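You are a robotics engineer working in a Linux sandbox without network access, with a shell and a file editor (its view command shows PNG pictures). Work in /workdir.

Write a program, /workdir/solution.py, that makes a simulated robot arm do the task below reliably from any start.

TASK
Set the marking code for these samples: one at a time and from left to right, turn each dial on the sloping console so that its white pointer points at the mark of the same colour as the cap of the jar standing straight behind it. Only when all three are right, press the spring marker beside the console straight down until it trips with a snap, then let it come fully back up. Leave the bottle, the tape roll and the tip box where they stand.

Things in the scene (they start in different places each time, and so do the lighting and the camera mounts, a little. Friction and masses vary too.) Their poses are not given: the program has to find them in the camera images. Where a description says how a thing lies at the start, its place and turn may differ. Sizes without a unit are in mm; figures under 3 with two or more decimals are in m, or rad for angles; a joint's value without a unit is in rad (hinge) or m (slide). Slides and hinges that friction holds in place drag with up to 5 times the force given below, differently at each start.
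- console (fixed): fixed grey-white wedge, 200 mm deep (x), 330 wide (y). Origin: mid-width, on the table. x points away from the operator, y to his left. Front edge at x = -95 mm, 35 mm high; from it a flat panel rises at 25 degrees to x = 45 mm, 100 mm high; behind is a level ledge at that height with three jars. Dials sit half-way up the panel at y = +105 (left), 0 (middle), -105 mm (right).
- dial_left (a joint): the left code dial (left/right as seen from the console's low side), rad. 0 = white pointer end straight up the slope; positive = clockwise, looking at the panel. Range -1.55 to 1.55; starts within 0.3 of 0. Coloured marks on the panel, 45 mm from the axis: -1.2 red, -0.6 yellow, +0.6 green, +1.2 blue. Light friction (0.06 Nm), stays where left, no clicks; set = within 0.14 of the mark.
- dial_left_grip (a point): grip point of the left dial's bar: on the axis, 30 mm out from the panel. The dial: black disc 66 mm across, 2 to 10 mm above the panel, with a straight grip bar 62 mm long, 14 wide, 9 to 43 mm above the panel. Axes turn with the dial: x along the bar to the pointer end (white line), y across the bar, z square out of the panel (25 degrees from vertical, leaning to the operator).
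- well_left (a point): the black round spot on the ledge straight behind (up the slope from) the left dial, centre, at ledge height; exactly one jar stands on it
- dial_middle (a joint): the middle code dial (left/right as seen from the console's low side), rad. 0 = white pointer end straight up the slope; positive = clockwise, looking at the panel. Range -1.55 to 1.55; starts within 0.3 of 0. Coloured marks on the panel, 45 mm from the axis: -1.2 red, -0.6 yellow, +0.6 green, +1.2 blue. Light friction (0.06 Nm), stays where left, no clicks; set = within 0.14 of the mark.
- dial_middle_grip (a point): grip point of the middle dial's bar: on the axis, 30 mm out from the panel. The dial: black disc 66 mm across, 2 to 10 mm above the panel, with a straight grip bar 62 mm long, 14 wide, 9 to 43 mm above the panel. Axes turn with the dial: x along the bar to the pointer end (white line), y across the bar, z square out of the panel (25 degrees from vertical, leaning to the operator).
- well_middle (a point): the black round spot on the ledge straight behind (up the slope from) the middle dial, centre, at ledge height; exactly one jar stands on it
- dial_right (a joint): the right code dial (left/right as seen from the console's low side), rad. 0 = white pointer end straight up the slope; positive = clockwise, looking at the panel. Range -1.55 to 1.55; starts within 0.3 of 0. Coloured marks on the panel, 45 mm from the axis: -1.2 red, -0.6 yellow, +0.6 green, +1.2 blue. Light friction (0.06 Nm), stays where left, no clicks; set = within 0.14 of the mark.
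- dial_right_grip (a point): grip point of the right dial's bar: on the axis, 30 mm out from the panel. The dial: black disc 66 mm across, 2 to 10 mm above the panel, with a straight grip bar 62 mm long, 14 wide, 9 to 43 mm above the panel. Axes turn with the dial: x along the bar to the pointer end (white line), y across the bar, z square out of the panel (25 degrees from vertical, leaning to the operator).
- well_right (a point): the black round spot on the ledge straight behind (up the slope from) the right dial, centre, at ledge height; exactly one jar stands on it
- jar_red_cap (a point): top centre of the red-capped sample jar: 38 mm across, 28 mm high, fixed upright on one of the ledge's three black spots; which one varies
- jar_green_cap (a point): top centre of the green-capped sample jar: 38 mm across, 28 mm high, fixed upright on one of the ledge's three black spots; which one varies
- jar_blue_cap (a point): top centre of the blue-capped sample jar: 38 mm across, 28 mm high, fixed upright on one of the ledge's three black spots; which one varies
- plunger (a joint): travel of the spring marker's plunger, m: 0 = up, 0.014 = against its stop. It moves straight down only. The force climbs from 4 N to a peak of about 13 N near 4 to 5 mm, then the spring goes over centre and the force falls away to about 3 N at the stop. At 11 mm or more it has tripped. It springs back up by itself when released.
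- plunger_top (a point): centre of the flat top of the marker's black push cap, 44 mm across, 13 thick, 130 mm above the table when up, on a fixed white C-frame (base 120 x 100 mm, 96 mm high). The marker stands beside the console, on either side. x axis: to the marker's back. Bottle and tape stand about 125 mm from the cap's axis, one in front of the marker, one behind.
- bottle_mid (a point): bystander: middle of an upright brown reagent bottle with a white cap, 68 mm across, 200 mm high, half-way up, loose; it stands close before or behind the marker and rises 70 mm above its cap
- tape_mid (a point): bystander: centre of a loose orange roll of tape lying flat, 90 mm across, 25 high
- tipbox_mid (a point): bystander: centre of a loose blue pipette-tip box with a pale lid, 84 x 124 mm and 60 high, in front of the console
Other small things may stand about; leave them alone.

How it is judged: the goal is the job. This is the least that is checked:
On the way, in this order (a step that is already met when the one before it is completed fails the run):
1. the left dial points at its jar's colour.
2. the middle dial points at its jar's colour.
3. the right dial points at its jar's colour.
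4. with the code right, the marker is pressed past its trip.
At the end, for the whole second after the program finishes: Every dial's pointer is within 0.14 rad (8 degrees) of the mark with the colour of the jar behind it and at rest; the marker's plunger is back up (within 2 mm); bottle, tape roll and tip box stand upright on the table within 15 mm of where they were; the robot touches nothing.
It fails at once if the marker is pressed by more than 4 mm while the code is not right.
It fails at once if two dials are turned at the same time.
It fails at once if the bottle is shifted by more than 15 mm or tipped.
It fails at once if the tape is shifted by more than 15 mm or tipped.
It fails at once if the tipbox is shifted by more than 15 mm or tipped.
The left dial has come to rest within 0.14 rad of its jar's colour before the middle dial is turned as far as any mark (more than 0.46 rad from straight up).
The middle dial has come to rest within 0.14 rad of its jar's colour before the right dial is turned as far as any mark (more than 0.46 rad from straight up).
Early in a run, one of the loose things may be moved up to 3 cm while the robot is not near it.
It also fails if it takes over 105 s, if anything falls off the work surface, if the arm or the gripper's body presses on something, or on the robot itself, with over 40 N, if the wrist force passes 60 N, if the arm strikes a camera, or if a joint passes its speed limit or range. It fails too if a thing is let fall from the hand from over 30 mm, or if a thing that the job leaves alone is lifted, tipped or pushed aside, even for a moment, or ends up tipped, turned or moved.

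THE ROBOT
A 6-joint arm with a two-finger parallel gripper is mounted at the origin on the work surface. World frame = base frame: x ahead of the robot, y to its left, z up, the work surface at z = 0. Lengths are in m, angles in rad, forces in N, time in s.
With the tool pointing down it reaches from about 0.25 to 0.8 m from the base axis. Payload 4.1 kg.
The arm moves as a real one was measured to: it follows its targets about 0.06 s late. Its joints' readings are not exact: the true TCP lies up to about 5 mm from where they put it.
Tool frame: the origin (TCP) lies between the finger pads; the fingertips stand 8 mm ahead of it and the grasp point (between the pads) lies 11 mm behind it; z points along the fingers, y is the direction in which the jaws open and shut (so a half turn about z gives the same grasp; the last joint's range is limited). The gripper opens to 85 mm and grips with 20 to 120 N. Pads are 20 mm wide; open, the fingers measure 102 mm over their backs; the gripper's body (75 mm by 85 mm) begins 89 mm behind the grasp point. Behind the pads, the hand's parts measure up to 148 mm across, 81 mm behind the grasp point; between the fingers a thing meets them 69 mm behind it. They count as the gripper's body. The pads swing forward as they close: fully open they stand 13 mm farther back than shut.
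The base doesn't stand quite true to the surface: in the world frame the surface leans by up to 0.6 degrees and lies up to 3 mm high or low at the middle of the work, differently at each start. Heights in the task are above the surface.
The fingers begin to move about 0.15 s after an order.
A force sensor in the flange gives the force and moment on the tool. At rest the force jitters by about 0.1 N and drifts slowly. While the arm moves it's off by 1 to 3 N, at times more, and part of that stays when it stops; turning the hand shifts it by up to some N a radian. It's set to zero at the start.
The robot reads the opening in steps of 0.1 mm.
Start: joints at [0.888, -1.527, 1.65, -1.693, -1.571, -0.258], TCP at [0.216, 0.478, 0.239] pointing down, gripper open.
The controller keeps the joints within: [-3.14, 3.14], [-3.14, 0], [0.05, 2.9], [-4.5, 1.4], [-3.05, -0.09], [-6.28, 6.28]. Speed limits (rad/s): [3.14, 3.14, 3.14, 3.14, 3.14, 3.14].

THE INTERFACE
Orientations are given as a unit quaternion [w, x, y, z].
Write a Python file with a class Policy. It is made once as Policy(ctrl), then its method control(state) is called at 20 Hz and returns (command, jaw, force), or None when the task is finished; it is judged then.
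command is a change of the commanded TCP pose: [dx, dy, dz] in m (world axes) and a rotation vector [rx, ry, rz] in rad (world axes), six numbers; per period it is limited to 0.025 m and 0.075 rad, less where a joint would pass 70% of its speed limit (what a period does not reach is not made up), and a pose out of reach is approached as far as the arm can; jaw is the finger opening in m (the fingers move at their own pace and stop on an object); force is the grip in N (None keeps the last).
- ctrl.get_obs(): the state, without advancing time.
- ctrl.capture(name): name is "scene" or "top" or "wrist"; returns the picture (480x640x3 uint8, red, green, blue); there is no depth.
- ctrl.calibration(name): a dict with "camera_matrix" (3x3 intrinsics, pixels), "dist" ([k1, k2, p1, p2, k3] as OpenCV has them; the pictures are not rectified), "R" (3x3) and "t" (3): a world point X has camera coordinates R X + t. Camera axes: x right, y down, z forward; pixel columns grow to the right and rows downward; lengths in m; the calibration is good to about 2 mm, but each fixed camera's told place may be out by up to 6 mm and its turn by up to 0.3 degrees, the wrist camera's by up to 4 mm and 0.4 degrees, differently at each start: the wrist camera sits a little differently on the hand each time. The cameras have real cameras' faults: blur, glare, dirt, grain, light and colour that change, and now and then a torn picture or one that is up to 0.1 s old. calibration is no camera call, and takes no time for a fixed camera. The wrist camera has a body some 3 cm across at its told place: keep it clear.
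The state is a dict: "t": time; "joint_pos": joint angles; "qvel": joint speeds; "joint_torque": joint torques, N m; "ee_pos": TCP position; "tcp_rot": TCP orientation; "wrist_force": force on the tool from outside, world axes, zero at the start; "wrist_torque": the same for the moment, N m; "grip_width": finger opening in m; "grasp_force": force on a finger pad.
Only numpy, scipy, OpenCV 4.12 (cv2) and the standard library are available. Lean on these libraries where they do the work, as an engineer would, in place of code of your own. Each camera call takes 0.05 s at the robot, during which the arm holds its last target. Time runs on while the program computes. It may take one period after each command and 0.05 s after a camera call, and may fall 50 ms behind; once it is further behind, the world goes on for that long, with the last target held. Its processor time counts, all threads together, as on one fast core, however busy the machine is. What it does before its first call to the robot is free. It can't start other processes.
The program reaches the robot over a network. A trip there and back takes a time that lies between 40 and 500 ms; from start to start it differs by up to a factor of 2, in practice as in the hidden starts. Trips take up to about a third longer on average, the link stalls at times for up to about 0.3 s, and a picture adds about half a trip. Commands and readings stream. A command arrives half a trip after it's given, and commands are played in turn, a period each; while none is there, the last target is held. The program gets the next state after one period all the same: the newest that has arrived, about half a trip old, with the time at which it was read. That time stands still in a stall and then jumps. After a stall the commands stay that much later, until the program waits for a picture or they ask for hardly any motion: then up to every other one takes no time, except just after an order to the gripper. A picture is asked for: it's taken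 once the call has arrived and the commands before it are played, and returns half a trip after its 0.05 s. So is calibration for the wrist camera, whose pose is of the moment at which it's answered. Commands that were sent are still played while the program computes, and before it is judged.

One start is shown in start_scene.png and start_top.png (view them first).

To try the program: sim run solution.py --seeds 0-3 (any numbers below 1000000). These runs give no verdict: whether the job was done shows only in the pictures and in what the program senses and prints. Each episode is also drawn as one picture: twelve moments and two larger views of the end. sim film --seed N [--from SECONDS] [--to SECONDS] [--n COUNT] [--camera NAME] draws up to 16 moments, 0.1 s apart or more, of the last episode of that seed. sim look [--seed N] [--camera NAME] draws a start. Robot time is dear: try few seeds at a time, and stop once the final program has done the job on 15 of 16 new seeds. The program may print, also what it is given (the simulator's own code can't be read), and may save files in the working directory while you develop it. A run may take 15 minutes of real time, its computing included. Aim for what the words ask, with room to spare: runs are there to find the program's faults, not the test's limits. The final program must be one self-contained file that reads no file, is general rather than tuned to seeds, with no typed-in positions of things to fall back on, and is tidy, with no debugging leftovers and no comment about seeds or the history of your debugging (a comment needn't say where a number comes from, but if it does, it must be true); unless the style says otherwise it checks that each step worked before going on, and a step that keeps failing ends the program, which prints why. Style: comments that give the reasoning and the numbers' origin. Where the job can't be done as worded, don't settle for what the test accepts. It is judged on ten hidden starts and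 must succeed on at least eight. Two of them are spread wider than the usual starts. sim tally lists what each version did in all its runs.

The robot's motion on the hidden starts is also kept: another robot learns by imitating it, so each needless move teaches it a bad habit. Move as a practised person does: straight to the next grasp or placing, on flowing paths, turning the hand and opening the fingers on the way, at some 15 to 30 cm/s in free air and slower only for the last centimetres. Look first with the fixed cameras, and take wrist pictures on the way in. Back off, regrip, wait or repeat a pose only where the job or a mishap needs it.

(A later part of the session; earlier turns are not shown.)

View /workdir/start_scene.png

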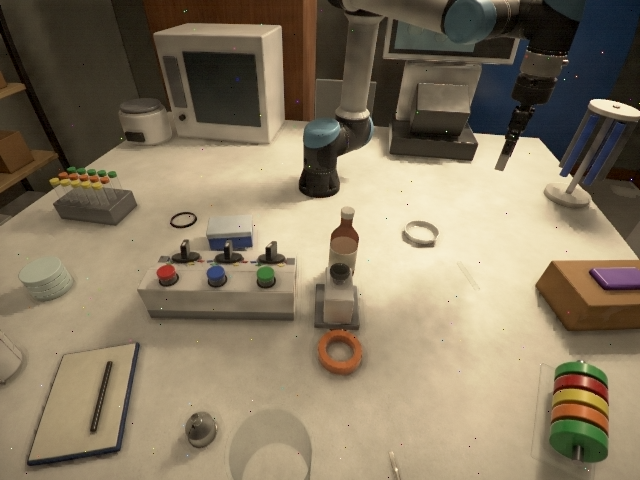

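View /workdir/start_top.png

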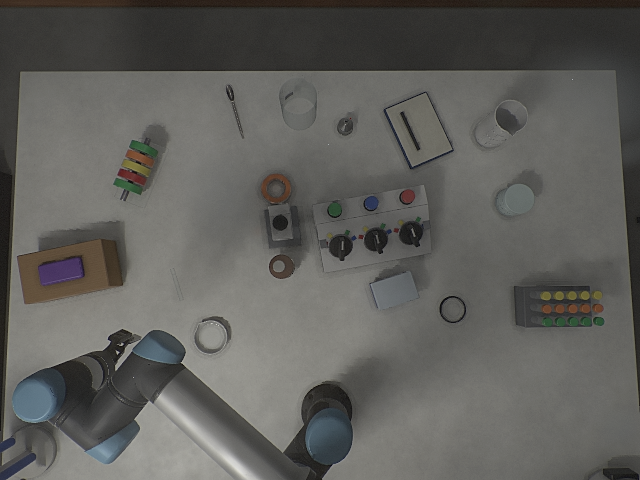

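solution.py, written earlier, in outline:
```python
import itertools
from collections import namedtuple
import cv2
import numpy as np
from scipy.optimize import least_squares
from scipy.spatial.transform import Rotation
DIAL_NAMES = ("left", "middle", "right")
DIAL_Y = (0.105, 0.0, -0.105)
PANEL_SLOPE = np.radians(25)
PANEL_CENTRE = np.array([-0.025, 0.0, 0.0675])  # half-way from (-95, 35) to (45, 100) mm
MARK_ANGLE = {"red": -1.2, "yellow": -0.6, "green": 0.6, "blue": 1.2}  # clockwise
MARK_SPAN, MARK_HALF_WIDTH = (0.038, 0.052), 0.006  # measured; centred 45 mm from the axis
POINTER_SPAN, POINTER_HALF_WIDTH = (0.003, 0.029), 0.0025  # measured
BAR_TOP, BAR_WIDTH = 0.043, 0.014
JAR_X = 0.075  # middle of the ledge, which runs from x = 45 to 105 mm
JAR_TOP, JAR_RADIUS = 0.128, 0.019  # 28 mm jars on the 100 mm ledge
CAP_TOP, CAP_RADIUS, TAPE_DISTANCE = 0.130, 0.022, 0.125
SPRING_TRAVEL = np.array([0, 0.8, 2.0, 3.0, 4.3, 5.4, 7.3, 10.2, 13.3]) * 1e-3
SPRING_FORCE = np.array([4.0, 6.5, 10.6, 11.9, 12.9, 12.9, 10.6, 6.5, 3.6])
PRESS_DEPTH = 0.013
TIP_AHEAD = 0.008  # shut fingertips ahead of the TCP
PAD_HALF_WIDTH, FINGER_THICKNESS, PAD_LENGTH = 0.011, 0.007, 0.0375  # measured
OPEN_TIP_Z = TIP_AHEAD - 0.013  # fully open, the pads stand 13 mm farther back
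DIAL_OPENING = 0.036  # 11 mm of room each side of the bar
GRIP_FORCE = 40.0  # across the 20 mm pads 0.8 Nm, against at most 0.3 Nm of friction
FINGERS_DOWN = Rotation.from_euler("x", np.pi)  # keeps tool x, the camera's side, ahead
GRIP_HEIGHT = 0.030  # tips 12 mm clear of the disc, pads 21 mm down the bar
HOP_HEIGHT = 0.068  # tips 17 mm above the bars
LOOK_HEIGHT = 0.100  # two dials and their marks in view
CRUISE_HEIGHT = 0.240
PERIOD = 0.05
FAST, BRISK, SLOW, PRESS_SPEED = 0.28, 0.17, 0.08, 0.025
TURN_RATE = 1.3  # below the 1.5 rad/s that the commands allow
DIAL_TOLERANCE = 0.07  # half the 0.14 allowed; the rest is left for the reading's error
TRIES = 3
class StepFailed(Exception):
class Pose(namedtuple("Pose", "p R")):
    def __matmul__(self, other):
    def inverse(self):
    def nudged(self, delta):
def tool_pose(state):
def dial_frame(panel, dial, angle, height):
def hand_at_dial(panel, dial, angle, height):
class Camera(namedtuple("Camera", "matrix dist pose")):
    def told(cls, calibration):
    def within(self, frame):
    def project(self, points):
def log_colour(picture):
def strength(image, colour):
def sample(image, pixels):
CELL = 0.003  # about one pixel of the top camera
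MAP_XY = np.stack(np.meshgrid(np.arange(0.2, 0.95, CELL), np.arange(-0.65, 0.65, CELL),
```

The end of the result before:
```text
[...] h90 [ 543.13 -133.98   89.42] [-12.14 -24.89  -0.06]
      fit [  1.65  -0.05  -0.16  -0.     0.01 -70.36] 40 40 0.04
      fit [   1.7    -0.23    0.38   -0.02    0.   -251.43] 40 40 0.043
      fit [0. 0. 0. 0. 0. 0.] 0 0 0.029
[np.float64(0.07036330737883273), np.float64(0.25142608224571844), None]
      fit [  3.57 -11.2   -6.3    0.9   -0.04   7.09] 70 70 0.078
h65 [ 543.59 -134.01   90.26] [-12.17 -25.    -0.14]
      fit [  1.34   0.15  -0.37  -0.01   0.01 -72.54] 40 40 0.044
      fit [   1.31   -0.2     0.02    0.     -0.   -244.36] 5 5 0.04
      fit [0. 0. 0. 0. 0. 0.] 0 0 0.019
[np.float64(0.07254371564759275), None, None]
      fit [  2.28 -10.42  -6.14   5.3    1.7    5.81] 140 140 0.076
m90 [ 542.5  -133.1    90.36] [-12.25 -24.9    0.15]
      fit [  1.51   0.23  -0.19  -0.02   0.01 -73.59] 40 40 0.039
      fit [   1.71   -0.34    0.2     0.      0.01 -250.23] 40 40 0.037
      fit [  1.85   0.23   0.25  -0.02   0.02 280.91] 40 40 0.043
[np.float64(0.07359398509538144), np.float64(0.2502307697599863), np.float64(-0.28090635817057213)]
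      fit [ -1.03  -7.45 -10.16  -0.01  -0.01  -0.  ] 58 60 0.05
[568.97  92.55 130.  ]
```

```bash
cd /workdir; cat > t4.py <<'E'
import solution as S
from solution import *
import pickle,time
np.set_printoptions(precision=2,suppress=True,linewidth=200)
D=[pickle.load(open(f'data/s{s}.pkl','rb')) for s in range(10)]
told=Camera.told(D[0]['wrist_cal']).within(tool_pose(D[0]['obs']))
def shape(k):
    a,g,t,tip,a2,tip2,sl=k*1e-3; root=tip-0.03
    L=[([a2,-g-t-sl,root],[a2,-g-t,tip2]),([a2,-g-t,tip2],[a2,-g-0.0015,tip2]),([a,-g,tip],[-a,-g,tip]),([-a,-g,tip],[-a,-g-sl,root])]
    L=[(np.array(p),np.array(q)) for p,q in L]; m=np.array([1,-1,1])
    L+=[(q*m,p*m) for p,q in L]
    N=[24,4,18,24]*2;P=[];T=[];I=[]
    for i,((p,q),n) in enumerate(zip(L,N)):
        for s in (np.arange(n)+1)/(n+1): P.append(p+s*(q-p));T.append((q-p)/np.linalg.norm(q-p));I.append(i)
    return np.array(P),np.array(T),np.array(I)
k=np.array([11,42.7,7,-5,11,-5,0.])
X=[]
for d in D:
    X.append(fit_outline(log_colour(d['wrist']),told,fingers_outline(0.0855),grid(x=(0.005, 0.001), y=(0.005, 0.001), z=(0.004, 0.002)),np.full(6,.003),4).delta*1e3)
X=np.array(X)
def px(x,P): return told.project(Rotation.from_rotvec(x[3:]*1e-3).apply(P)+x[:3]*1e-3)
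for it in range(4):
    P,T,I=shape(k);E=[];Nn=[]
    for d,x in zip(D,X):
        p=px(x,P);al=px(x,P+1e-4*T)-p;n=al[:,::-1]*[1,-1]/np.linalg.norm(al,axis=1,keepdims=True)
        off=np.arange(-5,5.01,.25) if it<2 else np.arange(-3,3.01,.25)
        pr=sample(d['wrist'].astype('float32').mean(2),p[:,None]+off[:,None]*n[:,None]); j=np.argmax(pr[:,8:]-pr[:,:-8],1)
        E.append(p+off[j+4,None]*n);Nn.append(n)
    def res(v,raw=False):
        P,_,_=shape(v[:7]);Y=v[7:].reshape(-1,6)
        r=np.array([((px(y,P)-e)*n).sum(1) for y,e,n in zip(Y,E,Nn)])
        if raw: return r
        return np.r_[(np.sign(r)*np.sqrt(np.log1p(r**2/.25))).ravel(),(Y/2.2).ravel(),(v[1]-42.73)/.1,(v[3]+5)/1]
    v=least_squares(res,np.r_[k,X.ravel()],max_nfev=20).x;k=v[:7];X=v[7:].reshape(-1,6);r=res(v,True)
    print(k,(abs(r)<1.2).mean(1))
print(X,X.mean(0));print(np.array([[np.median(rr[I==i]) for i in range(8)] for rr in r]))
O=[]
for s in (0,1,5,7):
    im=D[s]['wrist'].astype(float); im=cv2.resize(np.clip(im/np.median(im)*170,0,255).astype('uint8'),None,fx=3,fy=3,interpolation=cv2.INTER_CUBIC)
    for p in px(X[s],P): cv2.circle(im,tuple(np.round(p*3+1).astype(int).tolist()),1,(255,0,0),-1)
    O.append(np.hstack([im[750:1300,150:550],im[750:1300,1050:1350]]))
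cv2.imwrite('b.png',np.vstack([np.hstack(O[:2]),np.hstack(O[2:])])[...,::-1])
E
python3 t4.py
```

View /workdir/b.png

```text
[ 9.41 42.76  6.94 -5.81 10.36 -5.07  0.06] [0.98 0.99 0.68 0.74 0.91 0.76 0.98 0.61 0.91 0.96]
[ 9.43 42.76  7.12 -5.79  9.62 -4.54  0.06] [0.96 1.   0.82 0.84 0.94 0.89 0.99 0.81 0.81 1.  ]
[ 9.46 42.76  7.03 -5.8   9.71 -4.84  0.08] [0.99 1.   0.87 0.86 0.99 0.91 0.99 0.91 0.82 0.99]
[ 9.42 42.76  7.01 -5.79  9.76 -4.9   0.09] [0.99 1.   0.86 0.88 0.98 0.92 0.99 0.91 0.82 0.99]
[[-1.66  1.1  -1.39  4.82  0.51 -2.07]
 [-1.35 -2.71 -0.47  2.6  -0.12 -3.13]
 [-2.6   0.67  0.62 -0.88  0.35  2.86]
 [ 0.76 -0.06 -1.87  1.08  1.88 -2.69]
 [ 1.11  0.09  3.13  3.23  0.   -1.93]
 [ 3.4   1.    1.74  0.78  0.49  1.57]
 [ 0.11  1.22 -2.9   4.13 -0.33 -2.54]
 [ 0.15 -1.1  -1.   -0.78  0.74 -0.94]
 [-0.52 -1.27 -0.91  1.06 -0.54  0.78]
 [ 0.55  1.69 -0.77  2.96  1.34 -1.19]] [-0.    0.06 -0.38  1.9   0.43 -0.93]
[[ 0.01 -0.5   0.24 -0.28 -0.25  0.24 -0.25 -0.03]
 [ 0.02  0.27  0.01 -0.03 -0.26 -0.11 -0.2  -0.15]
 [-0.   -0.01  0.    0.25  0.24  1.22  0.   -0.01]
 [-0.25 -0.03  0.   -0.52  0.71 -1.48  0.02 -0.  ]
 [-0.23 -0.23  0.01 -0.4   0.25  0.29 -0.25  0.46]
 [-0.2  -0.45  0.01 -0.18 -0.11  0.53  0.   -0.03]
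 [-0.02  0.23  0.02  0.   -0.02  0.15 -0.29  0.24]
 [ 0.24 -0.08  0.19  0.97  0.51 -2.12  0.04  0.32]
 [ 0.24 -0.14  0.02  1.98 -0.05  0.17 -0.25  0.26]
 [ 0.23 -0.27  0.14  0.25 -0.27 -0.   -0.25 -0.15]]
```

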